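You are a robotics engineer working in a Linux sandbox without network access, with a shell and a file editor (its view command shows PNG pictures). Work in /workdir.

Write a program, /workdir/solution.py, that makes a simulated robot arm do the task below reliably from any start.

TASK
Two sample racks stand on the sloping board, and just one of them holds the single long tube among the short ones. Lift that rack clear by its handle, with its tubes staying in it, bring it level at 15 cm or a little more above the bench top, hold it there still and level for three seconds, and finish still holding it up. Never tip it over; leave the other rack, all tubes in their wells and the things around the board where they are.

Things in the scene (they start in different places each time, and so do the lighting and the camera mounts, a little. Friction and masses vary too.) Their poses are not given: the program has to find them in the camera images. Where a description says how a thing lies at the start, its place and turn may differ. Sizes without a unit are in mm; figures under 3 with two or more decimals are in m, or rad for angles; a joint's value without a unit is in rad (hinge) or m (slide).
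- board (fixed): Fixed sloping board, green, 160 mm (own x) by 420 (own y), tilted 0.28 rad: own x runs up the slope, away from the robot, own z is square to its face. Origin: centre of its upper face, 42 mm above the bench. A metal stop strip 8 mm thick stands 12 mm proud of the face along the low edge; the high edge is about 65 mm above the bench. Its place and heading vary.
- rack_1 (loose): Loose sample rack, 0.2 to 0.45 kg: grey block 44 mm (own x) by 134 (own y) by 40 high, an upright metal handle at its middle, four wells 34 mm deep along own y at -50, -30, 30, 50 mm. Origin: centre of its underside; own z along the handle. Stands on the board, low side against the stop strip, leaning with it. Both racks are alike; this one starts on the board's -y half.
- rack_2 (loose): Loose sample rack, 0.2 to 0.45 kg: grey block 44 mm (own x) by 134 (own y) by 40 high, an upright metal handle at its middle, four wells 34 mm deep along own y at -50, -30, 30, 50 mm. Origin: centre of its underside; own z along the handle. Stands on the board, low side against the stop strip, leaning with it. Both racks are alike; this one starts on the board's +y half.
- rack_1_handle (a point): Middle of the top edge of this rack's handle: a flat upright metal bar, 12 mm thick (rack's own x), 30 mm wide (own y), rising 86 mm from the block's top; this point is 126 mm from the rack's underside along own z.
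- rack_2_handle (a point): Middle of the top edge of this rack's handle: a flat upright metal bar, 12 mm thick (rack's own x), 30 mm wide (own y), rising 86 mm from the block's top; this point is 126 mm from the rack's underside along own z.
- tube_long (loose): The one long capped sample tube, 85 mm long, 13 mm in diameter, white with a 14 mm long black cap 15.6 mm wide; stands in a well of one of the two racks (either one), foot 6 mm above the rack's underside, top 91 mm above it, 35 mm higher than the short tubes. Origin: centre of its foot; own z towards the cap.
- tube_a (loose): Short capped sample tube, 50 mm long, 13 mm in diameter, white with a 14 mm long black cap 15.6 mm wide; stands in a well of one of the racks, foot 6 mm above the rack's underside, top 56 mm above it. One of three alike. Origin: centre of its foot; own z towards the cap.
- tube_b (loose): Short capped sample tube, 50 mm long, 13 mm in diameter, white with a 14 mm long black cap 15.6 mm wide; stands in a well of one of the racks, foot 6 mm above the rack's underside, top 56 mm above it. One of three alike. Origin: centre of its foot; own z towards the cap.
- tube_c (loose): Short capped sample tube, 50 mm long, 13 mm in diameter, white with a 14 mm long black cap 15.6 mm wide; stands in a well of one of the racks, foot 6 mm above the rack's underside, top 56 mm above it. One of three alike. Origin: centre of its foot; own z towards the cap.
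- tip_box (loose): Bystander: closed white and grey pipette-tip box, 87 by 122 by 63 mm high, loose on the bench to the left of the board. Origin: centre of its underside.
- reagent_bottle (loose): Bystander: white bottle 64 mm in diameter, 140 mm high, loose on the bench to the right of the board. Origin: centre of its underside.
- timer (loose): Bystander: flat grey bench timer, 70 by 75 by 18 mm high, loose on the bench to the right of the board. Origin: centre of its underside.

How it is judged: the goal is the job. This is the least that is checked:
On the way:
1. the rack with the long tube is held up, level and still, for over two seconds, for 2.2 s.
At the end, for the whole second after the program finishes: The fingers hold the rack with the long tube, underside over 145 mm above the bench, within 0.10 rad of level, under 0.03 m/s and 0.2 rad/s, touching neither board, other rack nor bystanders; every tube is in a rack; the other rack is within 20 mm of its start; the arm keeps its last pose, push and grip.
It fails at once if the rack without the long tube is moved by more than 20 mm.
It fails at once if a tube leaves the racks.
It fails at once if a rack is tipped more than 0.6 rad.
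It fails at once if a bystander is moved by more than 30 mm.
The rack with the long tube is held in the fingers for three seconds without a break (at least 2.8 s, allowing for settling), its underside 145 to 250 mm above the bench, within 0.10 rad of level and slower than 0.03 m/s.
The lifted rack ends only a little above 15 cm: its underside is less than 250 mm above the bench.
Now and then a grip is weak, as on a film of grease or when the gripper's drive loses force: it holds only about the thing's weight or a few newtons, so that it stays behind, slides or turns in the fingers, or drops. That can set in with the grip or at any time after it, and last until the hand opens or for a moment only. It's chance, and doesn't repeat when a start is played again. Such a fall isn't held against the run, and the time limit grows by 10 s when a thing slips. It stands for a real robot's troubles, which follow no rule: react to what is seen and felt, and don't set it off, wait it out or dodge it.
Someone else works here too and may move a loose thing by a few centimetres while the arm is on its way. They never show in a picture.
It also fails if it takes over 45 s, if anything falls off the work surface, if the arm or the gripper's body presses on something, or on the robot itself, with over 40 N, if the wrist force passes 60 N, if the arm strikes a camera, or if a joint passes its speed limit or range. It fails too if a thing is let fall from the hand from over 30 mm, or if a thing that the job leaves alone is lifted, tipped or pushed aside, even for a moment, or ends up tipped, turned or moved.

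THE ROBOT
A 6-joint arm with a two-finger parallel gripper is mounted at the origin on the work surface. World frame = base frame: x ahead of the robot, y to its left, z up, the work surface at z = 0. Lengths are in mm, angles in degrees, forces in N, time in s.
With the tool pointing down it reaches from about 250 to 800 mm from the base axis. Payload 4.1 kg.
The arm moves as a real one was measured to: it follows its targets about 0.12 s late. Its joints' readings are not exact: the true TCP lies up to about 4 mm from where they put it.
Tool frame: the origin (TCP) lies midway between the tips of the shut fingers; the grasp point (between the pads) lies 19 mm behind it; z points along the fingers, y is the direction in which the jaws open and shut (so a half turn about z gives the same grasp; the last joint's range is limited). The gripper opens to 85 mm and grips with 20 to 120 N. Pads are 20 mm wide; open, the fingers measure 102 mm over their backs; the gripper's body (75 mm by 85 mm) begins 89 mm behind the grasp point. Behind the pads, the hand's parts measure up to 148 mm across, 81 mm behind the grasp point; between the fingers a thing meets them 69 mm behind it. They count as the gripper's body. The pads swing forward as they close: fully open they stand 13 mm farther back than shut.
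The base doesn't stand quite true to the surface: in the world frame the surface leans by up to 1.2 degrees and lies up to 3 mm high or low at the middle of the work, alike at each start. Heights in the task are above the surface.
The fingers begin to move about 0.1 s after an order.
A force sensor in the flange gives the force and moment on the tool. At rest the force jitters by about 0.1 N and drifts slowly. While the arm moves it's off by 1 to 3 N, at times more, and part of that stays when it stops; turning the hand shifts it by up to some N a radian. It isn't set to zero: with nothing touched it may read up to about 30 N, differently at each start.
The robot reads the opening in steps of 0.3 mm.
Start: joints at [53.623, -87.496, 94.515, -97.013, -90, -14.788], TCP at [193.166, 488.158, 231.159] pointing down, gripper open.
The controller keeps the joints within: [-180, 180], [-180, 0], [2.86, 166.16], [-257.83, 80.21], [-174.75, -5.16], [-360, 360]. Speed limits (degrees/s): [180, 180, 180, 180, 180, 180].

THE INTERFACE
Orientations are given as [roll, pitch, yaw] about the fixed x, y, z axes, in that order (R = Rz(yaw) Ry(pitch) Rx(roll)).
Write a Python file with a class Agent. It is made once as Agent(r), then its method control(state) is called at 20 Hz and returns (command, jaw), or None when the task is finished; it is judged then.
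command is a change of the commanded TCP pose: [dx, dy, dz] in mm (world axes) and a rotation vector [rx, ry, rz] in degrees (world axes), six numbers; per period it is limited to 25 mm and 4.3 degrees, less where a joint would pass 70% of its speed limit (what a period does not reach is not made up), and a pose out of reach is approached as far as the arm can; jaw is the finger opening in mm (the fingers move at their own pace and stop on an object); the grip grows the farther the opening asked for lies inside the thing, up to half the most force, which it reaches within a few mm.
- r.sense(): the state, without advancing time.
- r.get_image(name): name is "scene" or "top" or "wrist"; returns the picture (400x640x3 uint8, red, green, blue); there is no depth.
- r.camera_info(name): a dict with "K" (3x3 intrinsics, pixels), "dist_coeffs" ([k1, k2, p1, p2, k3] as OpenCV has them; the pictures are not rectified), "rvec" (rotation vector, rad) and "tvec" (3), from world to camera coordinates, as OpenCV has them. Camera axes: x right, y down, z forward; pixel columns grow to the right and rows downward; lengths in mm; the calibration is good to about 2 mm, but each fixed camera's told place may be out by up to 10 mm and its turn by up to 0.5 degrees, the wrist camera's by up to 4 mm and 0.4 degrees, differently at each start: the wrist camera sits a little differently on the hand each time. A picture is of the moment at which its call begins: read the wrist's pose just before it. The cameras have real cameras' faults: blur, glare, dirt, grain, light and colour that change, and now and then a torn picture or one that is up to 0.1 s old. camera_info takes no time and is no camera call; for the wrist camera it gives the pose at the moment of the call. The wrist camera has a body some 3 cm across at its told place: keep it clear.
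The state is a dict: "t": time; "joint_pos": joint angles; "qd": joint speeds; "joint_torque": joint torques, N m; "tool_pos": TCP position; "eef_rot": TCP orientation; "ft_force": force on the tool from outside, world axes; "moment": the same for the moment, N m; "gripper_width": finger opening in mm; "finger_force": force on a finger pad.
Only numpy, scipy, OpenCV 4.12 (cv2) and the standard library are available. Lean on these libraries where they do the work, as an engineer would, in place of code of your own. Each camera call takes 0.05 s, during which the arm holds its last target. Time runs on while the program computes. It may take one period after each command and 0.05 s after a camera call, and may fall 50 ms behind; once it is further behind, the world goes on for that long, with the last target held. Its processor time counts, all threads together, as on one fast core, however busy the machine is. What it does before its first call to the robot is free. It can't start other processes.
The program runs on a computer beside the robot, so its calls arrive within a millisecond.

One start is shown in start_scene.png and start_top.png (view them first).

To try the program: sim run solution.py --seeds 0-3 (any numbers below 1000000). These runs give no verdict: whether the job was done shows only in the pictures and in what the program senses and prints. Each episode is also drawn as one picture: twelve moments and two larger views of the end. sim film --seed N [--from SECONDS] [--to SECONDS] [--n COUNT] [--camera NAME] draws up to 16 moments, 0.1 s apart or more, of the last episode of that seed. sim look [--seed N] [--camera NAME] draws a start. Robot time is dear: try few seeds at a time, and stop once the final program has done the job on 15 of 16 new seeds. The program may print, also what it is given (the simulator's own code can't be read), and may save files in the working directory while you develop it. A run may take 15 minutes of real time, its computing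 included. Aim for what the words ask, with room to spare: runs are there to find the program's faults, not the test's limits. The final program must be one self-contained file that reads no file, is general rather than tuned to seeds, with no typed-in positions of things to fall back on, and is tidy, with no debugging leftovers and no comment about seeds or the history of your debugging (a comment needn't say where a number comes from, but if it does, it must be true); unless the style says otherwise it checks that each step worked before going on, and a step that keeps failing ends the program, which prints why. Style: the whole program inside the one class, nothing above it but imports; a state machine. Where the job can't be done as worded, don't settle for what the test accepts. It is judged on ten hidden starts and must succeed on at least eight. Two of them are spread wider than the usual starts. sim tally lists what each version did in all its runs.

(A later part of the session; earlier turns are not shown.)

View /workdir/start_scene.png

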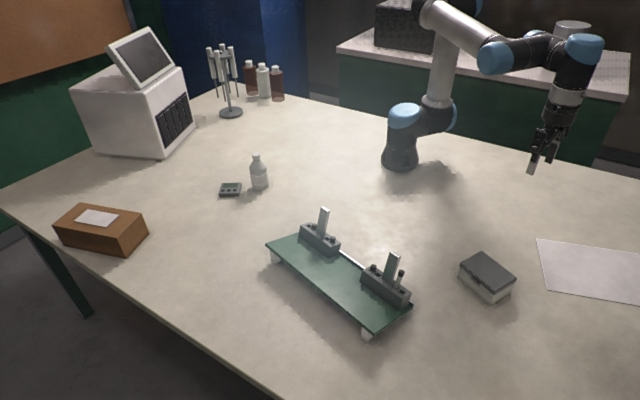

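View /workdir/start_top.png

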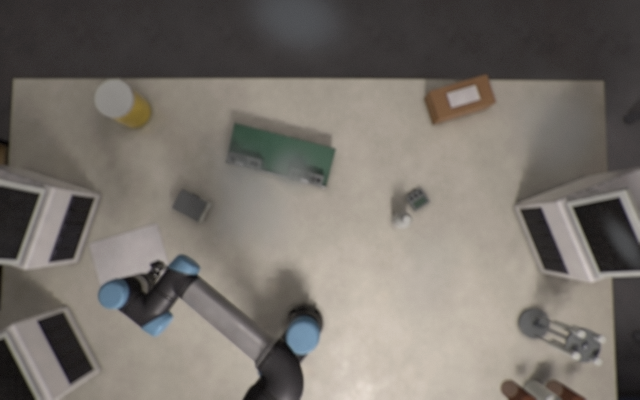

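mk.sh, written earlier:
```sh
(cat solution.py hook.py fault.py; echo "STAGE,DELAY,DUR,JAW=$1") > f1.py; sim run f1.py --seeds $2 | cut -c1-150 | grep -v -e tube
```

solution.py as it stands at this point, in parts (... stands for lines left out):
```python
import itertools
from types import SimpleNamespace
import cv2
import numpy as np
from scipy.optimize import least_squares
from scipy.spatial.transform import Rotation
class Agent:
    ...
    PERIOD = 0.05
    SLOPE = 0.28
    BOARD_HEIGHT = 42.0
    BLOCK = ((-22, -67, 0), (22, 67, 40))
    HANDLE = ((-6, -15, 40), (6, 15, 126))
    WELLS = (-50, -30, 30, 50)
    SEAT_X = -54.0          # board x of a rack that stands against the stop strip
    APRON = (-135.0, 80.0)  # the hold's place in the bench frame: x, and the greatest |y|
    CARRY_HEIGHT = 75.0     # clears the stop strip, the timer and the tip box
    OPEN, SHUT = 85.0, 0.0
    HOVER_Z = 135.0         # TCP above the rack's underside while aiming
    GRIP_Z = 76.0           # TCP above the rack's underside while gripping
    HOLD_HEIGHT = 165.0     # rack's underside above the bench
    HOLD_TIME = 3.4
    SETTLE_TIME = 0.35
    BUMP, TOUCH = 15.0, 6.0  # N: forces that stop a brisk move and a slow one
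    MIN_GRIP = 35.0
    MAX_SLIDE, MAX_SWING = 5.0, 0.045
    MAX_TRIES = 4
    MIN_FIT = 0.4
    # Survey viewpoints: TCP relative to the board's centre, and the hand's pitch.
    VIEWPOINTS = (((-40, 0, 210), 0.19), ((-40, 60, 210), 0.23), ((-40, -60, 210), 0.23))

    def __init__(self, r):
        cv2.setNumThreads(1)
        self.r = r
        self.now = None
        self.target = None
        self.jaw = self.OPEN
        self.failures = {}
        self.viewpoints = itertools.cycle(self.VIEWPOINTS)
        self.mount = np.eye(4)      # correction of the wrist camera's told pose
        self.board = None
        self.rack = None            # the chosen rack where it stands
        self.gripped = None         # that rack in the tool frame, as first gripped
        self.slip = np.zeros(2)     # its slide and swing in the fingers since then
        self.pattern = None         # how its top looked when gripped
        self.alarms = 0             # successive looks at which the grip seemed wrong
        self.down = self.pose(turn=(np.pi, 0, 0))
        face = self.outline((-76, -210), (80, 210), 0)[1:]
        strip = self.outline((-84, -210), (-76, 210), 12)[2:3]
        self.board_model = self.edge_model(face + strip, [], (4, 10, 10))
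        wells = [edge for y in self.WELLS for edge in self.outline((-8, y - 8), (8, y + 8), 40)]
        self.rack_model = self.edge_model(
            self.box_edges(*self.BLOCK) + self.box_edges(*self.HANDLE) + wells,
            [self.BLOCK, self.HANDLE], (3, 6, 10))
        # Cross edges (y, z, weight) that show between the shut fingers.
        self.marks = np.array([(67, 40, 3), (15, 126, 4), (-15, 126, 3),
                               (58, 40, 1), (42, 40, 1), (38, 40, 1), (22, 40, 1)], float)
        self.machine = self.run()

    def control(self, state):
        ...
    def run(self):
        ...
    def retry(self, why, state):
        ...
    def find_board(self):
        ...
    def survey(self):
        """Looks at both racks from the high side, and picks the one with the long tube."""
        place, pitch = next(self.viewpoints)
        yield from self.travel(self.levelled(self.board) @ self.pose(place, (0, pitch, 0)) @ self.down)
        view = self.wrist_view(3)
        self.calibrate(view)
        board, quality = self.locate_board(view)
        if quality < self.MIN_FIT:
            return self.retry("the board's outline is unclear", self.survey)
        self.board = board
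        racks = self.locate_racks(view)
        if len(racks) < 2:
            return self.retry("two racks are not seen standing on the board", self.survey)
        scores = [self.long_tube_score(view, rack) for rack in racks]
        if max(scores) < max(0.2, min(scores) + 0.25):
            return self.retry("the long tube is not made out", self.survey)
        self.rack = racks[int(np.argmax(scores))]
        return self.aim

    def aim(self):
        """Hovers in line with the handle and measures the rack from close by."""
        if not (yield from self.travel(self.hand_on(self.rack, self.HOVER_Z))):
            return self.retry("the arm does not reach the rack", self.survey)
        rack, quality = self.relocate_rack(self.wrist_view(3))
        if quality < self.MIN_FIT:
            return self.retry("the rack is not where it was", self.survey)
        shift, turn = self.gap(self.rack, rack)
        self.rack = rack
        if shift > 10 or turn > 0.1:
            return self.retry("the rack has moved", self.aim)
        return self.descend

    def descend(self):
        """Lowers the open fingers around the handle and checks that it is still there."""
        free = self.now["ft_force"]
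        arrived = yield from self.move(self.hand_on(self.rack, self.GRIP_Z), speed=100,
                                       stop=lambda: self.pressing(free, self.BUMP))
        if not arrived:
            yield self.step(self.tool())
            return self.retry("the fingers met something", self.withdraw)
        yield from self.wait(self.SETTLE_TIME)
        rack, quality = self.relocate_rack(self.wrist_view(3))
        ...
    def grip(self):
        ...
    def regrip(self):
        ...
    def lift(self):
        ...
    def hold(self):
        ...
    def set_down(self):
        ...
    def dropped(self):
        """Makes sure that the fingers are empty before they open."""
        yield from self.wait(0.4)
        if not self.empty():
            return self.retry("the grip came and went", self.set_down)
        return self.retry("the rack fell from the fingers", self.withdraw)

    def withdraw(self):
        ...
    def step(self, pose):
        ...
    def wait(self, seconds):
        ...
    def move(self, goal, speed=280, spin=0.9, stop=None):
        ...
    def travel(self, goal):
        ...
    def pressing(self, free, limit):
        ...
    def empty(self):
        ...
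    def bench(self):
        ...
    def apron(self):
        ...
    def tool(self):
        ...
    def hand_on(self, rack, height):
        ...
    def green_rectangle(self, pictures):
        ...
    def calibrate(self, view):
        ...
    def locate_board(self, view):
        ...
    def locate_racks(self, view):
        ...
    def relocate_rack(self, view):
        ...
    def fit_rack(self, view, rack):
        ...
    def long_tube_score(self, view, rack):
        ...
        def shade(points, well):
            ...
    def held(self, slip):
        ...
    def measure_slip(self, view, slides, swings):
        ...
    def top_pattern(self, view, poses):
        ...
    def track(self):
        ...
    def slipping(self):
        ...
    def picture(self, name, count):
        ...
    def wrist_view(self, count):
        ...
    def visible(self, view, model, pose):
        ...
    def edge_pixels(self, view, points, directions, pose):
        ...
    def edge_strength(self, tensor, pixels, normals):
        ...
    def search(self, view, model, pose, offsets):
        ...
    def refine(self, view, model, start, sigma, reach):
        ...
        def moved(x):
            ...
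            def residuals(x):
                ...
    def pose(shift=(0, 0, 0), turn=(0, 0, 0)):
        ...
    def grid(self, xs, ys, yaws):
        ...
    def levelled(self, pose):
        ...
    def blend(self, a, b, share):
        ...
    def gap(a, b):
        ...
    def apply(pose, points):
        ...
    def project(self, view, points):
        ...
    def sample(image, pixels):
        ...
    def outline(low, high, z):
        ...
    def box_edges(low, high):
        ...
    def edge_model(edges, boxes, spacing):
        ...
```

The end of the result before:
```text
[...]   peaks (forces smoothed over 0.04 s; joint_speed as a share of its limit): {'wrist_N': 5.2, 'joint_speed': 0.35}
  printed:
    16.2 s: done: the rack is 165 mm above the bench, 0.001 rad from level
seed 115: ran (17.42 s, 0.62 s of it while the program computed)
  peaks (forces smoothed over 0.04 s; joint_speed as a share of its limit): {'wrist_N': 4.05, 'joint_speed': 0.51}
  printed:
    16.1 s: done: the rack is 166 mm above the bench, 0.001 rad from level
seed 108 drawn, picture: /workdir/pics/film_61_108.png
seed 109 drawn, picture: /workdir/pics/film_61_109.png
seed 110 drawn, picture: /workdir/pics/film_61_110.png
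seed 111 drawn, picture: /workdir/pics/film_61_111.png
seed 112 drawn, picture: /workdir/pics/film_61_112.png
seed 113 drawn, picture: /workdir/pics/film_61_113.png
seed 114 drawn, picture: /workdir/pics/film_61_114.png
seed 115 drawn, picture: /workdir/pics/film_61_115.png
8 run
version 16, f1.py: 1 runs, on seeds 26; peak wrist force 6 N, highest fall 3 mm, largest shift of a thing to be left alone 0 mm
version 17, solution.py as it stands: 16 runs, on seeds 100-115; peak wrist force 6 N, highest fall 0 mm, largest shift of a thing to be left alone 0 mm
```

```bash
cd /workdir; for s in $(seq 100 115); do sim film --seed $s --from 3.0 --to 30 --n 2 --camera scene >/dev/null; done; python3 - <<'E'
import cv2,glob,numpy as np
T=[]
for s in range(100,116):
    im=cv2.imread(glob.glob(f'pics/part_*_{s}.png')[0]); 
    if s==100: print(im.shape)
    w=im.shape[1]//2; h=im.shape[0]
    c=im[:,w:][int(h*.15):int(h*.85),int(w*.25):int(w*.8)]
    c=cv2.resize(c,(560,520),interpolation=cv2.INTER_CUBIC);c=cv2.convertScaleAbs(c,alpha=140/np.median(c));cv2.putText(c,str(s),(5,25),0,.8,(0,0,255),2);T.append(c)
cv2.imwrite('d/a.png',np.vstack([np.hstack(T[i:i+4]) for i in range(0,16,4)]))
E
```

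View /workdir/d/a.png

```text
(450, 1200, 3)
```

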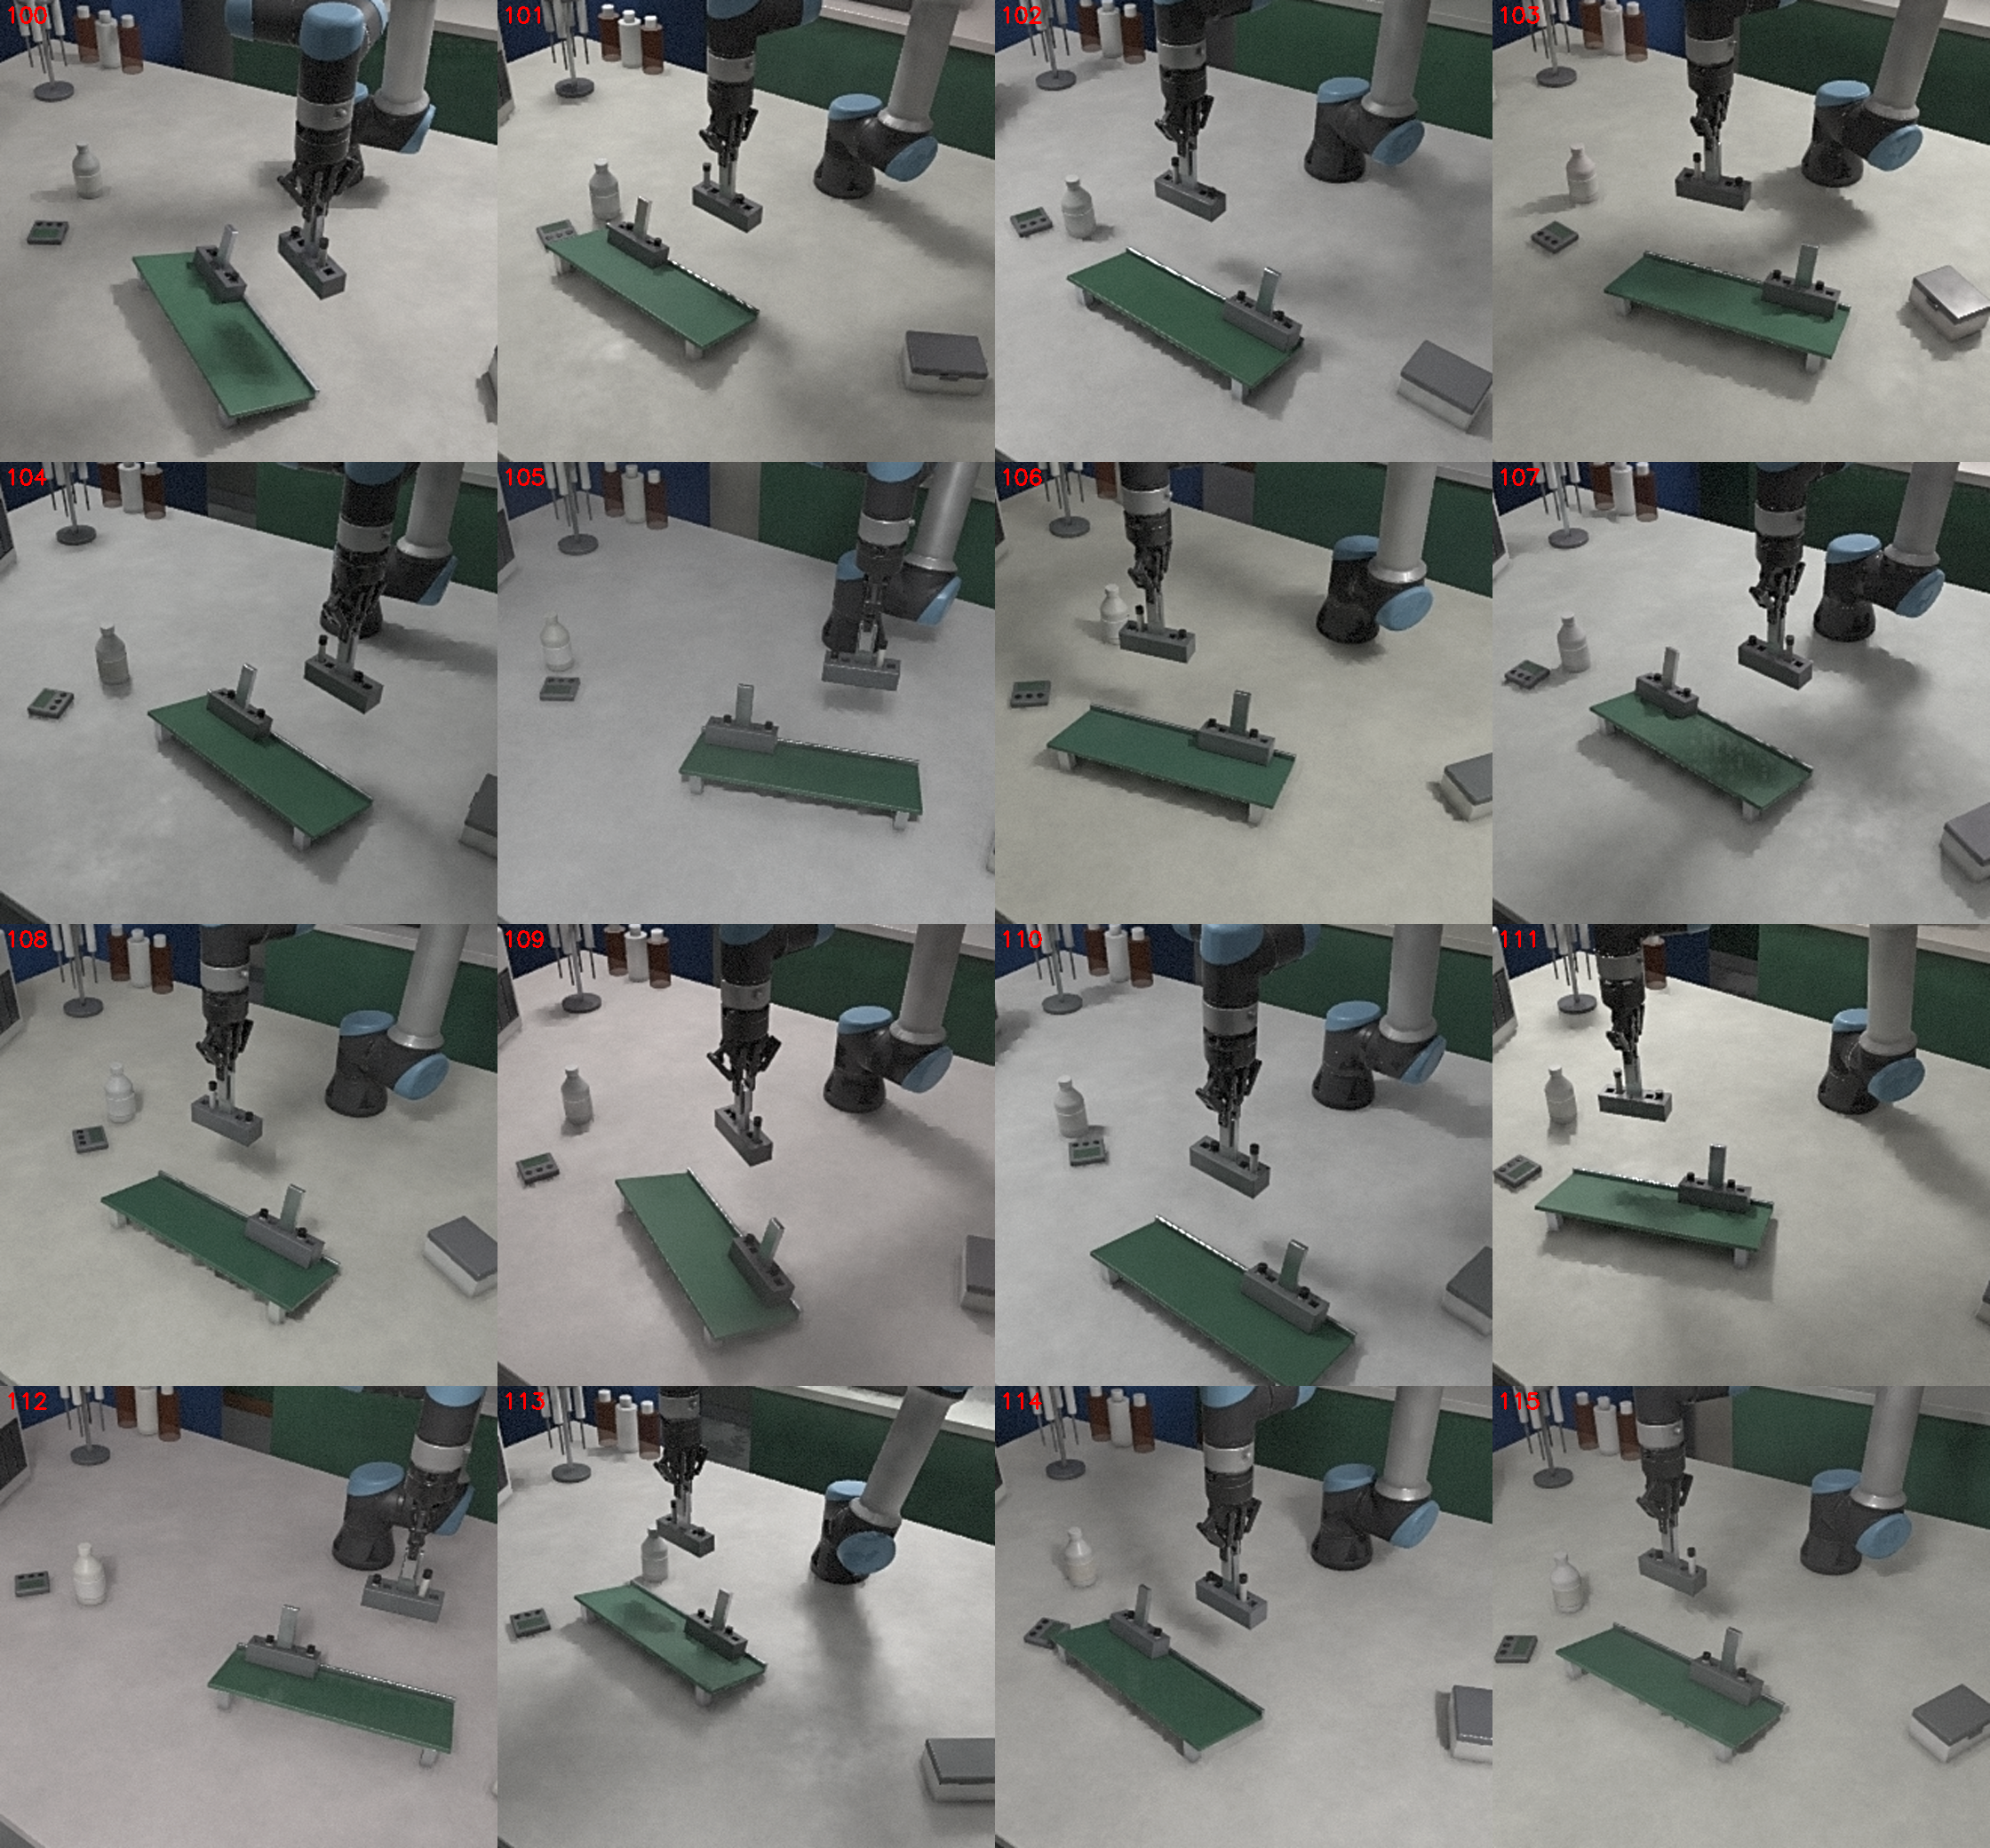

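```bash
cd /workdir; for s in 22 23 24; do sim film --seed $s --from 3.0 --to 40 --n 2 --camera scene; done > l.txt; python3 - <<'E'
import cv2,numpy as np
T=[]
for l in open('l.txt'):
    im=cv2.imread(l.split()[-1]);T.append(cv2.resize(im[60:390,750:1090],None,fx=2,fy=2,interpolation=cv2.INTER_CUBIC))
cv2.imwrite('d/a.png',np.hstack(T))
E
mkdir -p dev_tools; mv by.py dev.py f1.py fault*.py hook.py mk.sh off.py probe.py sv.py t2.py t3.py tr.py v.py z.py l.txt dev_tools/; ls; sim tally
```

View /workdir/d/a.png

```text
d
dev_tools
pics
solution.py
start_scene.png
start_top.png
versions 1-5: 26 runs
version 6, f1.py: 1 runs, on seeds 22; peak wrist force 4 N, highest fall 91 mm, largest shift of a thing to be left alone 0 mm
version 7, f1.py: 2 runs, on seeds 23-24; peak wrist force 4 N, highest fall 96 mm, largest shift of a thing to be left alone 0 mm
version 8, f1.py: 1 runs, on seeds 25; peak wrist force 66 N, highest fall 34 mm, largest shift of a thing to be left alone 0 mm
version 9, f1.py: 3 runs, on seeds 22-24; peak wrist force 4 N, highest fall 126 mm, largest shift of a thing to be left alone 0 mm
version 10, f1.py: 4 runs, on seeds 22-25; peak wrist force 4 N, highest fall 125 mm, largest shift of a thing to be left alone 0 mm
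version 11, f1.py: 3 runs, on seeds 22-24; peak wrist force 4 N, highest fall 148 mm, largest shift of a thing to be left alone 0 mm
version 12, f1.py: 1 runs, on seeds 25; peak wrist force 57 N, highest fall 6 mm, largest shift of a thing to be left alone 0 mm
version 13, f1.py: 1 runs, on seeds 26; peak wrist force 2 N, highest fall 0 mm, largest shift of a thing to be left alone 0 mm
version 14, f1.py: 1 runs, on seeds 25; peak wrist force 35 N, highest fall 6 mm, largest shift of a thing to be left alone 0 mm
version 15, f1.py: 1 runs, on seeds 25; peak wrist force 7 N, highest fall 5 mm, largest shift of a thing to be left alone 0 mm
version 16, f1.py: 1 runs, on seeds 26; peak wrist force 6 N, highest fall 3 mm, largest shift of a thing to be left alone 0 mm
version 17, solution.py as it stands: 16 runs, on seeds 100-115; peak wrist force 6 N, highest fall 0 mm, largest shift of a thing to be left alone 0 mm
```

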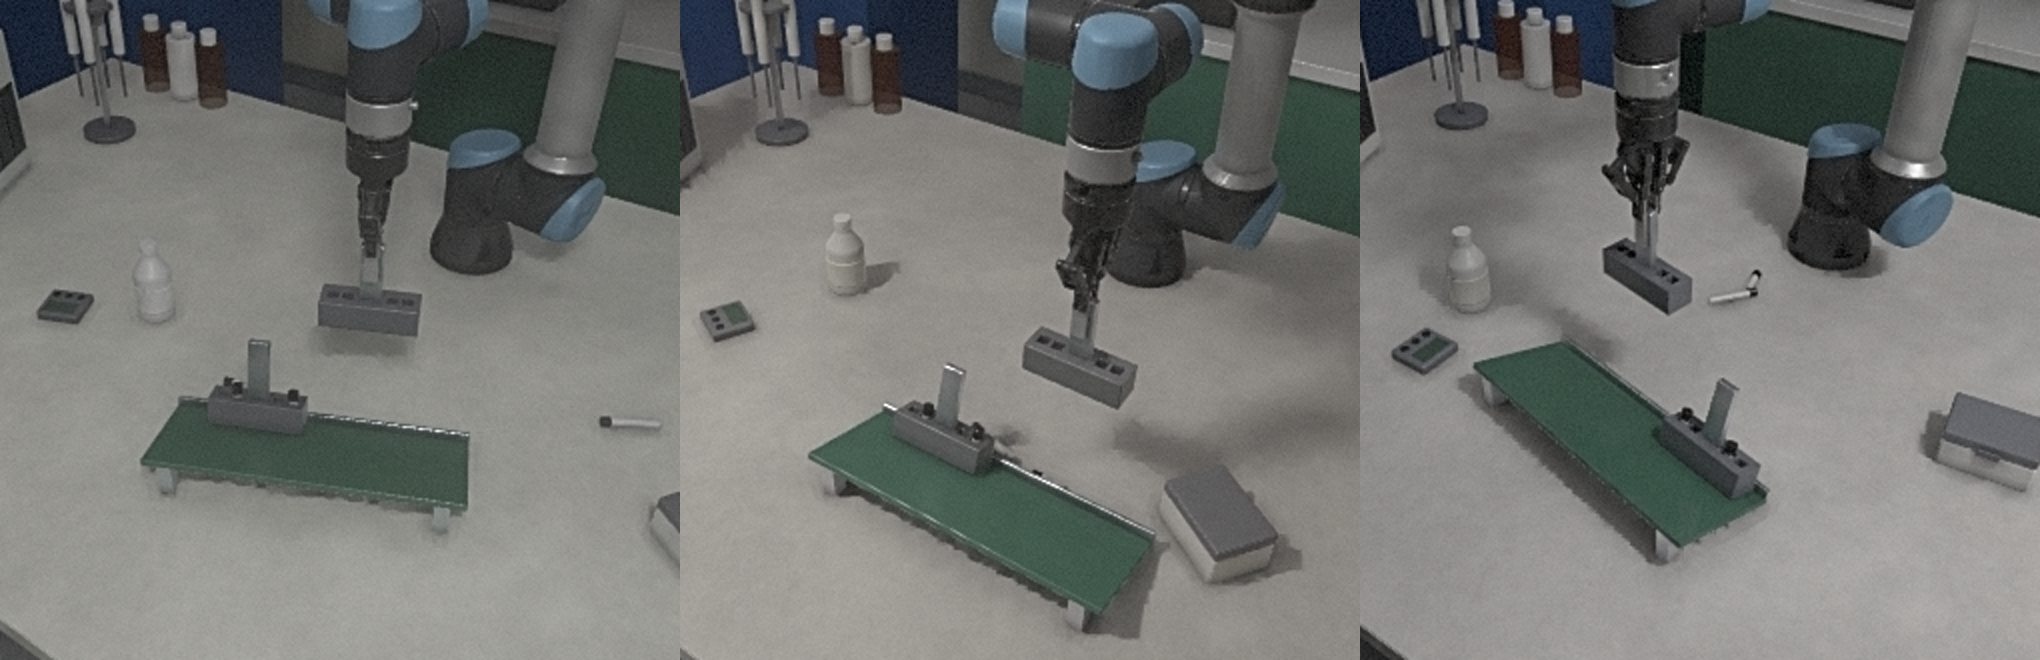

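```bash
cd /workdir; python3 - <<'E'
s=open('solution.py').read()
def rep(a,b):
    global s
    assert s.count(a)==1,a
    s=s.replace(a,b)
rep('''    MIN_FIT = 0.4
''','''    MIN_FIT = 0.4
    MIN_TUBE = 0.2
''')
rep("max(0.2, min(scores) + 0.25)","max(self.MIN_TUBE, min(scores) + 0.25)")
rep('''        self.down = self.pose(''','''        self.fell = False           # the rack has fallen and is not yet inspected
        self.down = self.pose(''')
rep('''            return self.retry("the rack has moved", self.aim)
        return self.descend
''','''            return self.retry("the rack has moved", self.aim)
        return self.inspect if self.fell else self.descend

    def inspect(self):
        """Looks at a fallen rack from the side, since a fall can throw its tubes out."""
        yield from self.travel(self.rack @ self.pose((75, 0, 215), (0, 0.47, 0)) @ self.down)
        view = self.wrist_view(3)
        rack, quality = self.relocate_rack(view)
        if quality < self.MIN_FIT or self.long_tube_score(view, rack) < self.MIN_TUBE:
            return self.retry("the long tube is not seen in the fallen rack", self.inspect)
        self.fell = False
        return self.aim
''')
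rep('''        return self.retry("the rack fell from''','''        self.fell = True
        return self.retry("the rack fell from''')
open('solution.py','w').write(s)
E
mk(){ (cat solution.py dev_tools/hook.py dev_tools/fault0.py; echo "STAGE,DELAY,DUR,JAW=$1") > f1.py; sim run f1.py --seeds $2 | cut -c1-150 | grep -v -e 'fit' -e ' slip \['; }
mk "'hold',.5,.6,12.2" 23;  mk "'lift',2.3,1.0,14" 24
```

```text
seed 23: ran (23.12 s, 1.52 s of it while the program computed)
  peaks (forces smoothed over 0.04 s; joint_speed as a share of its limit): {'wrist_N': 4.33, 'joint_speed': 0.41}
  printed:
    0.00 find_board [-7.36  4.49 -0.79] 85.466 0.0
    0.46 survey [-7.5   4.43 -0.82] 85.466 0.0
       tube -0.1
       tube 1.15
    2.96 aim [-9.74 -0.75 -1.47] 84.86200000000001 0.0
    5.53 descend [-8.42  6.6   0.49] 84.86200000000001 0.0
    7.27 grip [-8.36  6.39  0.53] 84.86200000000001 0.0
    8.67 lift [-9.05  6.21  3.13] 10.268 59.5
    12.37 hold [-8.65  6.72 -4.76] 10.268 58.6
    13.17 set_down [-8.36  6.9  -1.56] 12.08 0.0
    id -7.36
    13.22 dropped [-8.66  6.84 -1.34] 12.08 0.2
    13.7 s: the rack fell from the fingers; trying again
    13.67 withdraw [-8.38  6.81 -1.43] 0.30200000000000005 0.0
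    14.62 aim [-8.52  6.72 -1.42] 84.86200000000001 0.0
    15.4 s: the rack has moved; trying again
    15.37 aim [-8.45  6.82 -0.37] 84.86200000000001 0.0
    16.23 inspect [-8.3   7.09 -0.88] 84.86200000000001 0.0
       tube -0.09
    18.7 s: the long tube is not seen in the fallen rack; trying again
    18.68 inspect [-10.18  -0.97  -2.58] 84.86200000000001 0.0
       tube -0.09
    19.5 s: the long tube is not seen in the fallen rack; trying again
    19.54 inspect [-10.07  -0.83  -2.42] 84.86200000000001 0.0
       tube -0.09
    20.5 s: the long tube is not seen in the fallen rack; trying again
    20.50 inspect [-9.94 -1.05 -2.42] 84.86200000000001 0.0
       tube -0.09
    21.4 s: giving up: the long tube is not seen in the fallen rack
seed 23 drawn, picture: /workdir/pics/film_62_23.png
1 run
seed 24: ran (20.85 s, 1.2 s of it while the program computed)
  peaks (forces smoothed over 0.04 s; joint_speed as a share of its limit): {'wrist_N': 3.83, 'joint_speed': 0.47}
  printed:
    0.00 find_board [-0.84 -1.37  2.51] 85.466 0.0
    0.47 survey [-1.03 -1.34  2.39] 85.466 0.0
       tube -0.09
       tube 1.14
    3.12 aim [0.86 0.67 2.15] 84.86200000000001 0.0
    5.70 descend [-1.31 -1.5   1.48] 84.86200000000001 0.0
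    7.44 grip [-1.47 -1.63  2.07] 84.86200000000001 0.0
    8.84 lift [-2.38 -1.13  4.53] 10.570000000000002 59.1
    11.39 set_down [-1.24 -1.63  1.42] 13.892000000000001 0.0
    id -0.84
    11.44 dropped [-1.67 -1.02  1.57] 13.892000000000001 0.0
    11.9 s: the rack fell from the fingers; trying again
    11.89 withdraw [-1.11 -1.51  2.29] 13.892000000000001 0.0
    12.84 aim [-1.26 -1.52  2.1 ] 84.86200000000001 0.0
    13.4 s: the rack has moved; trying again
    13.44 aim [-1.01 -1.5   2.94] 84.86200000000001 0.0
    14.27 inspect [-1.08 -1.15  2.29] 84.86200000000001 0.0
       tube -0.15
    16.7 s: the long tube is not seen in the fallen rack; trying again
    16.69 inspect [1.19 0.36 2.22] 84.86200000000001 0.0
       tube -0.15
    17.5 s: the long tube is not seen in the fallen rack; trying again
    17.53 inspect [1.19 0.54 2.26] 84.86200000000001 0.0
       tube -0.14
    18.4 s: the long tube is not seen in the fallen rack; trying again
    18.38 inspect [1.41 0.3  2.19] 84.86200000000001 0.0
       tube -0.15
    19.2 s: giving up: the long tube is not seen in the fallen rack
seed 24 drawn, picture: /workdir/pics/film_63_24.png
1 run
```

View /workdir/pics/film_63_24.png

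```bash
cd /workdir; mk(){ (cat solution.py dev_tools/hook.py dev_tools/fault0.py; echo "STAGE,DELAY,DUR,JAW=$1") > f1.py; sim run f1.py --seeds $2 | cut -c1-150 | grep -v -e 'fit' -e ' slip \['; }; mk "'lift',0.4,1.0,14" 24; mv f1.py dev_tools/
```

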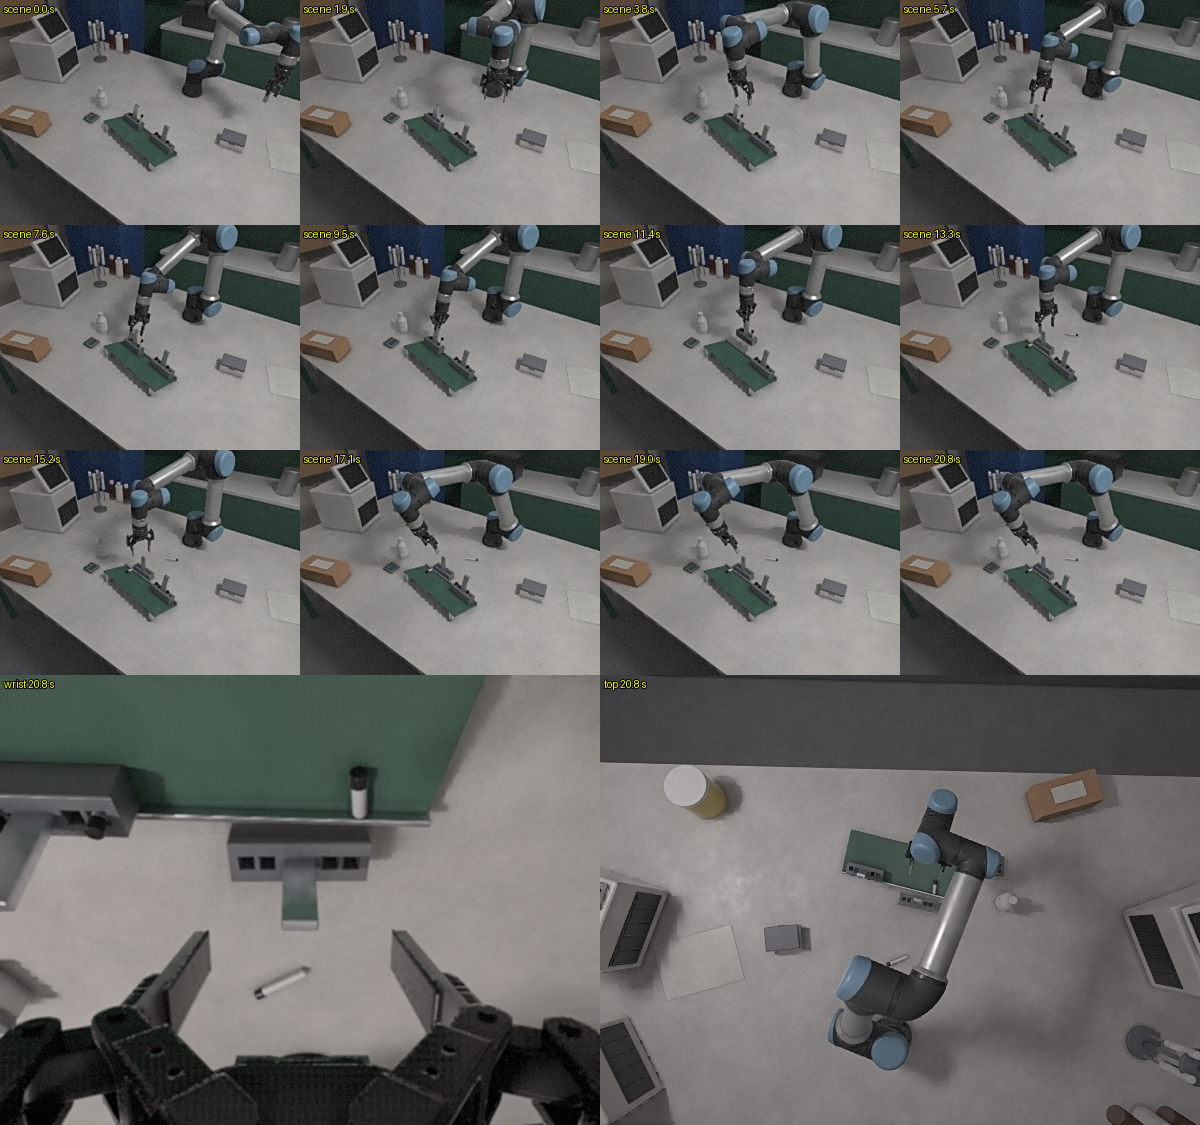

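```text
seed 24: ran (27.79 s, 0.84 s of it while the program computed)
  peaks (forces smoothed over 0.04 s; joint_speed as a share of its limit): {'wrist_N': 4.01, 'joint_speed': 0.47}
  printed:
    0.00 find_board [-0.84 -1.37  2.51] 85.466 0.0
    0.41 survey [-0.8  -1.31  2.42] 85.466 0.0
       tube -0.08
       tube 1.12
    3.06 aim [0.81 0.92 2.35] 84.86200000000001 0.0
    5.62 descend [-1.15 -1.59  1.86] 84.86200000000001 0.0
    7.27 grip [-1.38 -1.76  2.21] 84.86200000000001 0.0
    8.67 lift [-2.59 -1.06  4.88] 10.570000000000002 59.1
    9.32 set_down [-1.31 -0.98  0.72] 13.892000000000001 0.0
    id -0.84
    9.37 dropped [-2.62 -1.18  0.95] 13.892000000000001 0.3
    9.8 s: the rack fell from the fingers; trying again
    9.82 withdraw [-1.54 -1.43  0.82] 13.892000000000001 0.3
    10.77 aim [-0.99 -1.26  2.53] 84.86200000000001 0.0
    11.37 inspect [-1.06 -1.61  1.95] 84.86200000000001 0.0
       tube 1.02
    13.81 aim [0.96 0.06 2.04] 84.86200000000001 0.0
    16.27 descend [-1.12 -1.7   2.12] 84.86200000000001 0.0
    17.99 grip [-1.56 -1.75  1.95] 84.86200000000001 0.0
    19.39 lift [-1.41 -1.4   4.03] 10.570000000000002 59.4
    22.99 hold [-0.9  -1.18 -0.66] 10.570000000000002 58.8
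    26.5 s: done: the rack is 165 mm above the bench, 0.001 rad from level
seed 24 drawn, picture: /workdir/pics/film_64_24.png
1 run
```

```bash
cd /workdir; sim run solution.py --seeds 200-215 | grep -v -e drawn -e printed | cut -c1-130; sim tally | tail -1; for s in $(seq 200 215); do sim film --seed $s --from 3.0 --to 60 --n 2 --camera scene; done > dev_tools/l.txt; python3 - <<'E'
import cv2,numpy as np
T=[]
for l in open('dev_tools/l.txt'):
    im=cv2.imread(l.split()[-1]);c=cv2.resize(im[70:380,750:1080],(560,520),interpolation=cv2.INTER_CUBIC);c=cv2.convertScaleAbs(c,alpha=140/np.median(c));cv2.putText(c,l.split('_')[-1][:3],(5,25),0,.8,(0,0,255),2);T.append(c)
cv2.imwrite('d/a.png',np.vstack([np.hstack(T[i:i+4]) for i in range(0,16,4)]))
E
```

View /workdir/d/a.png

```text
seed 200: ran (16.58 s, 0.48 s of it while the program computed)
  peaks (forces smoothed over 0.04 s; joint_speed as a share of its limit): {'wrist_N': 3.88, 'joint_speed': 0.37}
    15.3 s: done: the rack is 165 mm above the bench, 0.001 rad from level
seed 201: ran (17.3 s, 0.55 s of it while the program computed)
  peaks (forces smoothed over 0.04 s; joint_speed as a share of its limit): {'wrist_N': 4.89, 'joint_speed': 0.49}
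    16.0 s: done: the rack is 168 mm above the bench, 0.001 rad from level
seed 202: ran (20.12 s, 0.57 s of it while the program computed)
  peaks (forces smoothed over 0.04 s; joint_speed as a share of its limit): {'wrist_N': 4.77, 'joint_speed': 0.5}
    8.5 s: the grip is weak; trying again
    18.8 s: done: the rack is 166 mm above the bench, 0.010 rad from level
seed 203: ran (17.6 s, 0.45 s of it while the program computed)
  peaks (forces smoothed over 0.04 s; joint_speed as a share of its limit): {'wrist_N': 4.86, 'joint_speed': 0.38}
    16.3 s: done: the rack is 165 mm above the bench, 0.001 rad from level
seed 204: ran (17.12 s, 0.47 s of it while the program computed)
  peaks (forces smoothed over 0.04 s; joint_speed as a share of its limit): {'wrist_N': 5.18, 'joint_speed': 0.35}
    15.8 s: done: the rack is 164 mm above the bench, 0.001 rad from level
seed 205: ran (17.09 s, 0.49 s of it while the program computed)
  peaks (forces smoothed over 0.04 s; joint_speed as a share of its limit): {'wrist_N': 4.67, 'joint_speed': 0.41}
    15.8 s: done: the rack is 166 mm above the bench, 0.001 rad from level
seed 206: ran (20.42 s, 0.62 s of it while the program computed)
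  peaks (forces smoothed over 0.04 s; joint_speed as a share of its limit): {'wrist_N': 4.75, 'joint_speed': 0.35}
    8.8 s: the grip is weak; trying again
    19.1 s: done: the rack is 165 mm above the bench, 0.010 rad from level
seed 207: ran (17.41 s, 0.51 s of it while the program computed)
  peaks (forces smoothed over 0.04 s; joint_speed as a share of its limit): {'wrist_N': 4.74, 'joint_speed': 0.48}
    16.1 s: done: the rack is 166 mm above the bench, 0.001 rad from level
seed 208: ran (16.82 s, 0.53 s of it while the program computed)
  peaks (forces smoothed over 0.04 s; joint_speed as a share of its limit): {'wrist_N': 3.77, 'joint_speed': 0.48}
    15.5 s: done: the rack is 165 mm above the bench, 0.010 rad from level
seed 209: ran (17.07 s, 0.52 s of it while the program computed)
  peaks (forces smoothed over 0.04 s; joint_speed as a share of its limit): {'wrist_N': 4.12, 'joint_speed': 0.37}
    15.8 s: done: the rack is 165 mm above the bench, 0.001 rad from level
seed 210: ran (17.24 s, 0.54 s of it while the program computed)
  peaks (forces smoothed over 0.04 s; joint_speed as a share of its limit): {'wrist_N': 5.01, 'joint_speed': 0.45}
    15.9 s: done: the rack is 161 mm above the bench, 0.001 rad from level
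seed 211: ran (27.49 s, 0.74 s of it while the program computed)
  peaks (forces smoothed over 0.04 s; joint_speed as a share of its limit): {'wrist_N': 5.86, 'joint_speed': 0.43}
    14.8 s: the rack slipped and was set down; trying again
    26.2 s: done: the rack is 165 mm above the bench, 0.011 rad from level
seed 212: ran (17.08 s, 0.33 s of it while the program computed)
  peaks (forces smoothed over 0.04 s; joint_speed as a share of its limit): {'wrist_N': 4.1, 'joint_speed': 0.51}
    15.8 s: done: the rack is 166 mm above the bench, 0.009 rad from level
seed 213: ran (17.21 s, 0.41 s of it while the program computed)
  peaks (forces smoothed over 0.04 s; joint_speed as a share of its limit): {'wrist_N': 4.99, 'joint_speed': 0.36}
    15.9 s: done: the rack is 165 mm above the bench, 0.001 rad from level
seed 214: ran (16.94 s, 0.39 s of it while the program computed)
  peaks (forces smoothed over 0.04 s; joint_speed as a share of its limit): {'wrist_N': 4.6, 'joint_speed': 0.4}
    15.6 s: done: the rack is 166 mm above the bench, 0.001 rad from level
seed 215: ran (17.53 s, 0.48 s of it while the program computed)
  peaks (forces smoothed over 0.04 s; joint_speed as a share of its limit): {'wrist_N': 4.96, 'joint_speed': 0.44}
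    16.2 s: done: the rack is 166 mm above the bench, 0.001 rad from level
16 run
version 21, solution.py as it stands: 16 runs, on seeds 200-215; peak wrist force 6 N, highest fall 2 mm, largest shift of a thing to be left alone 0 mm
```

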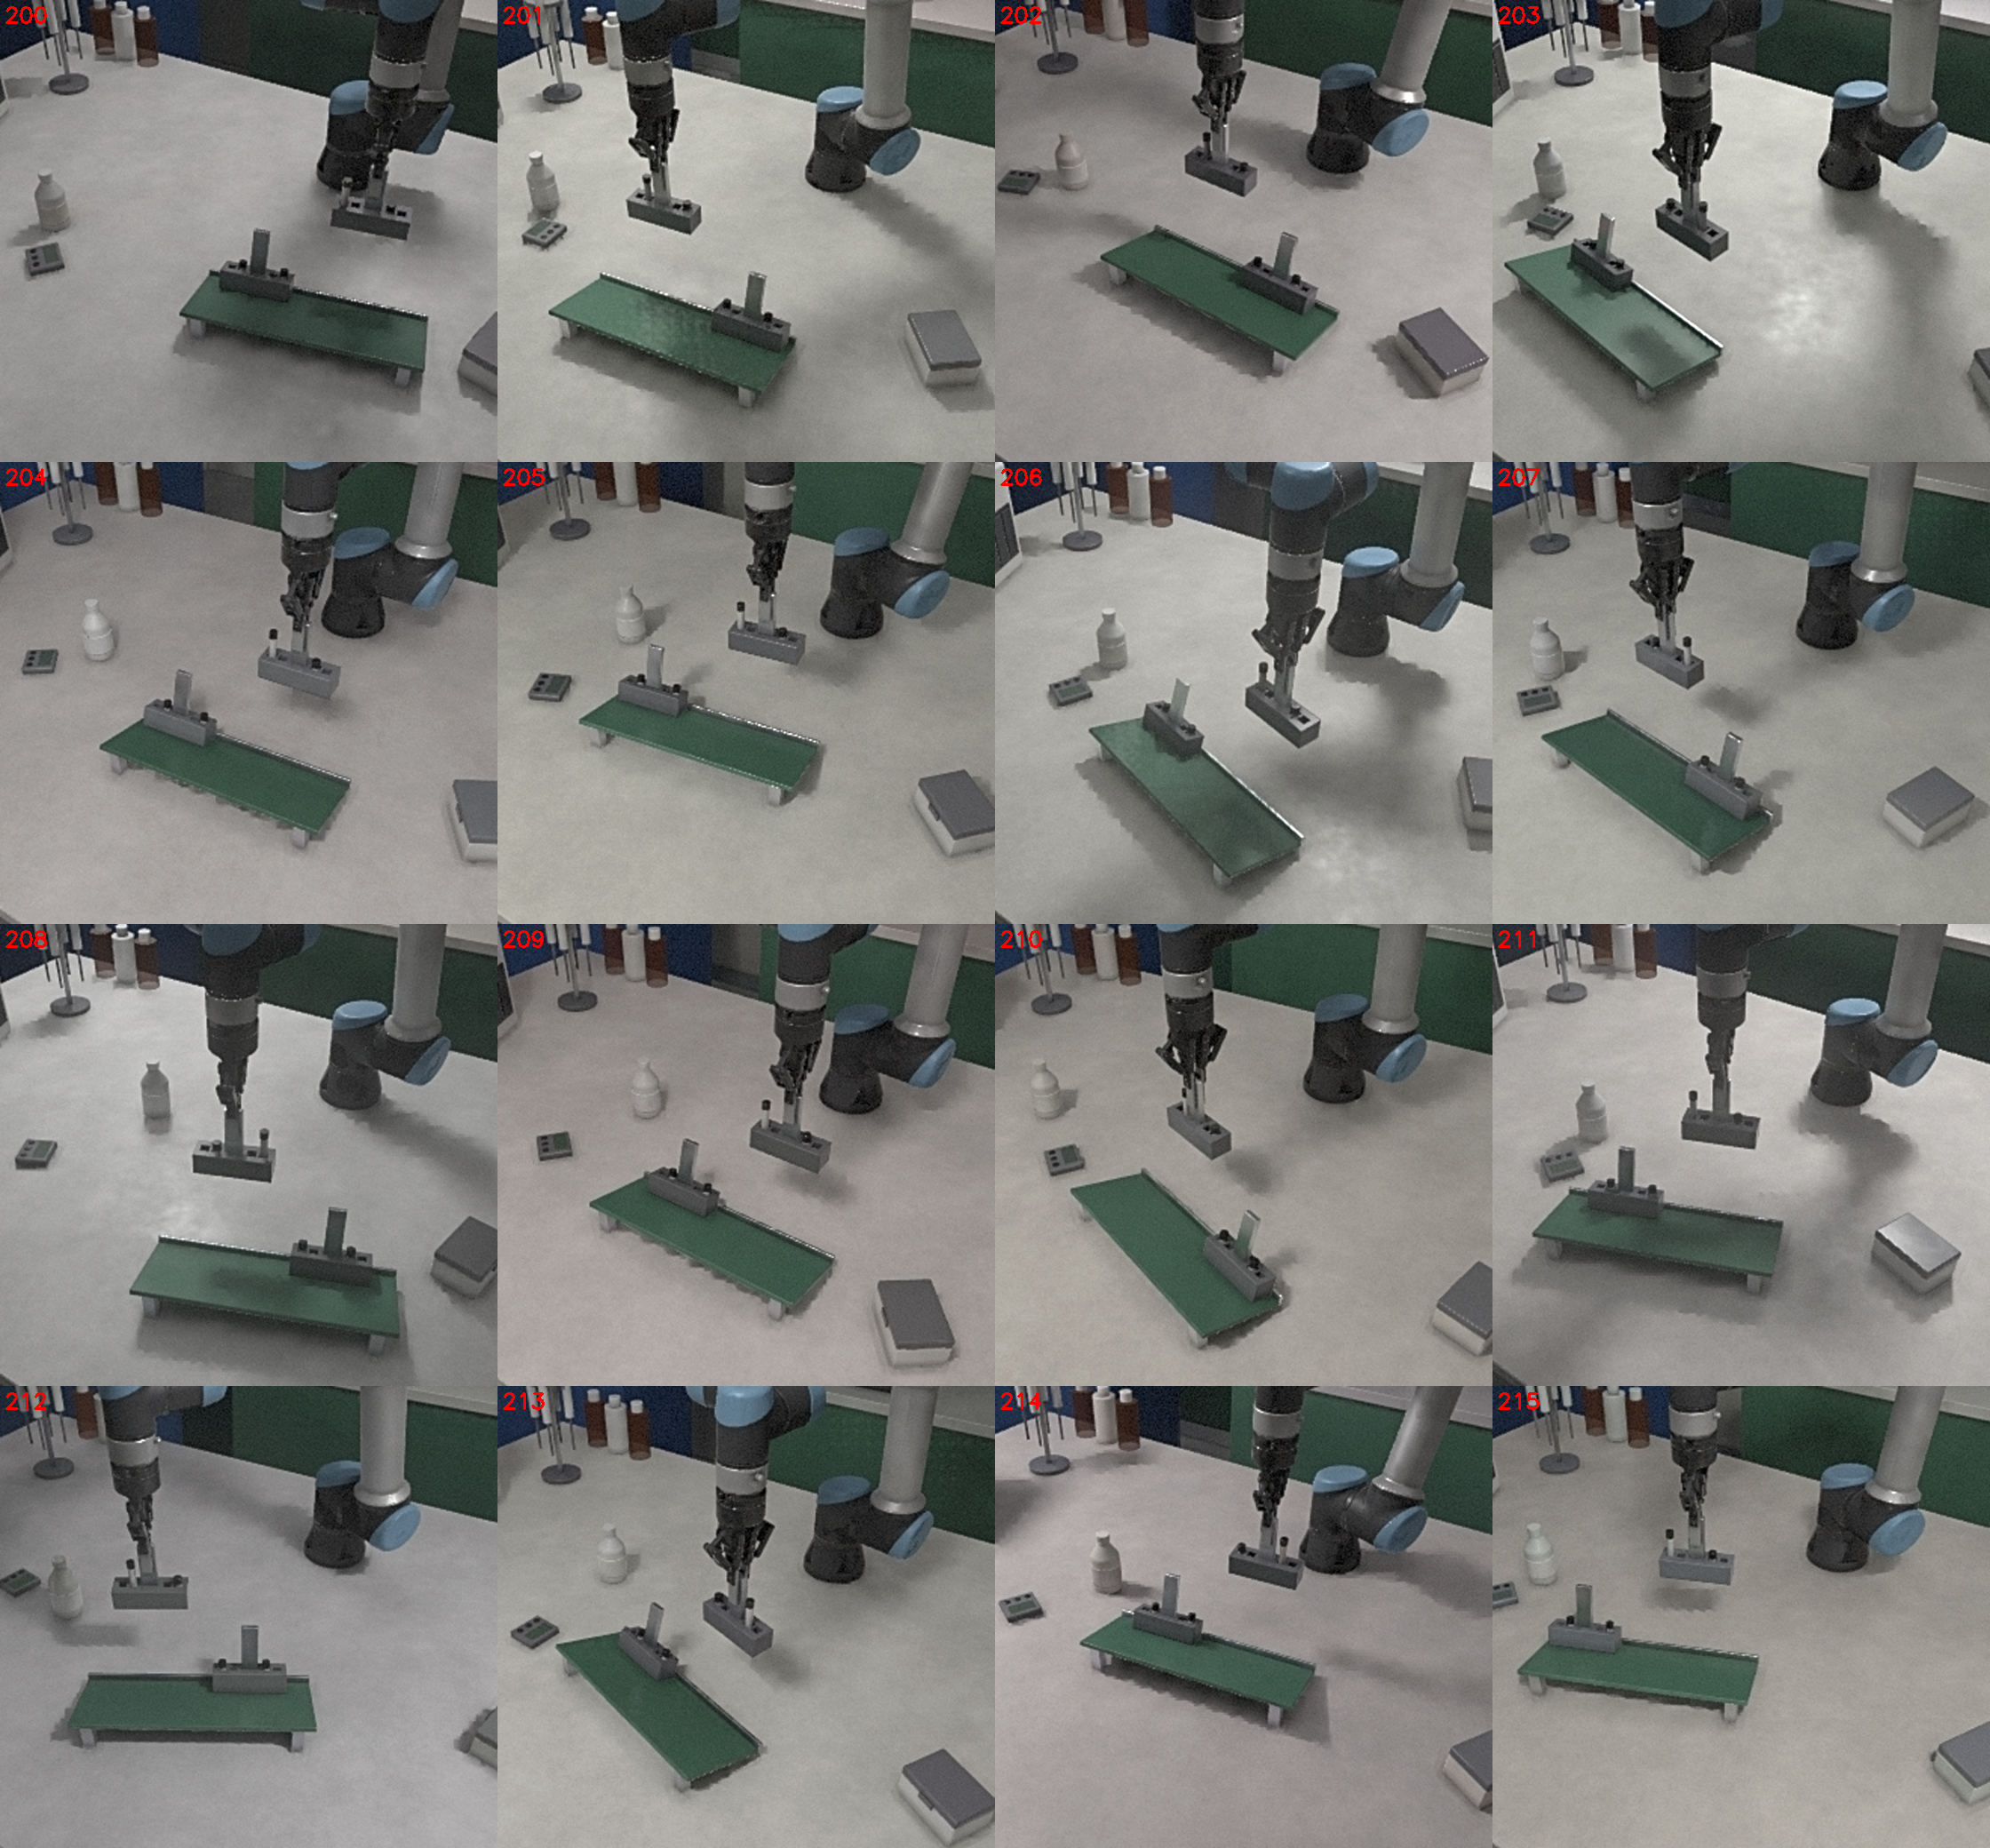

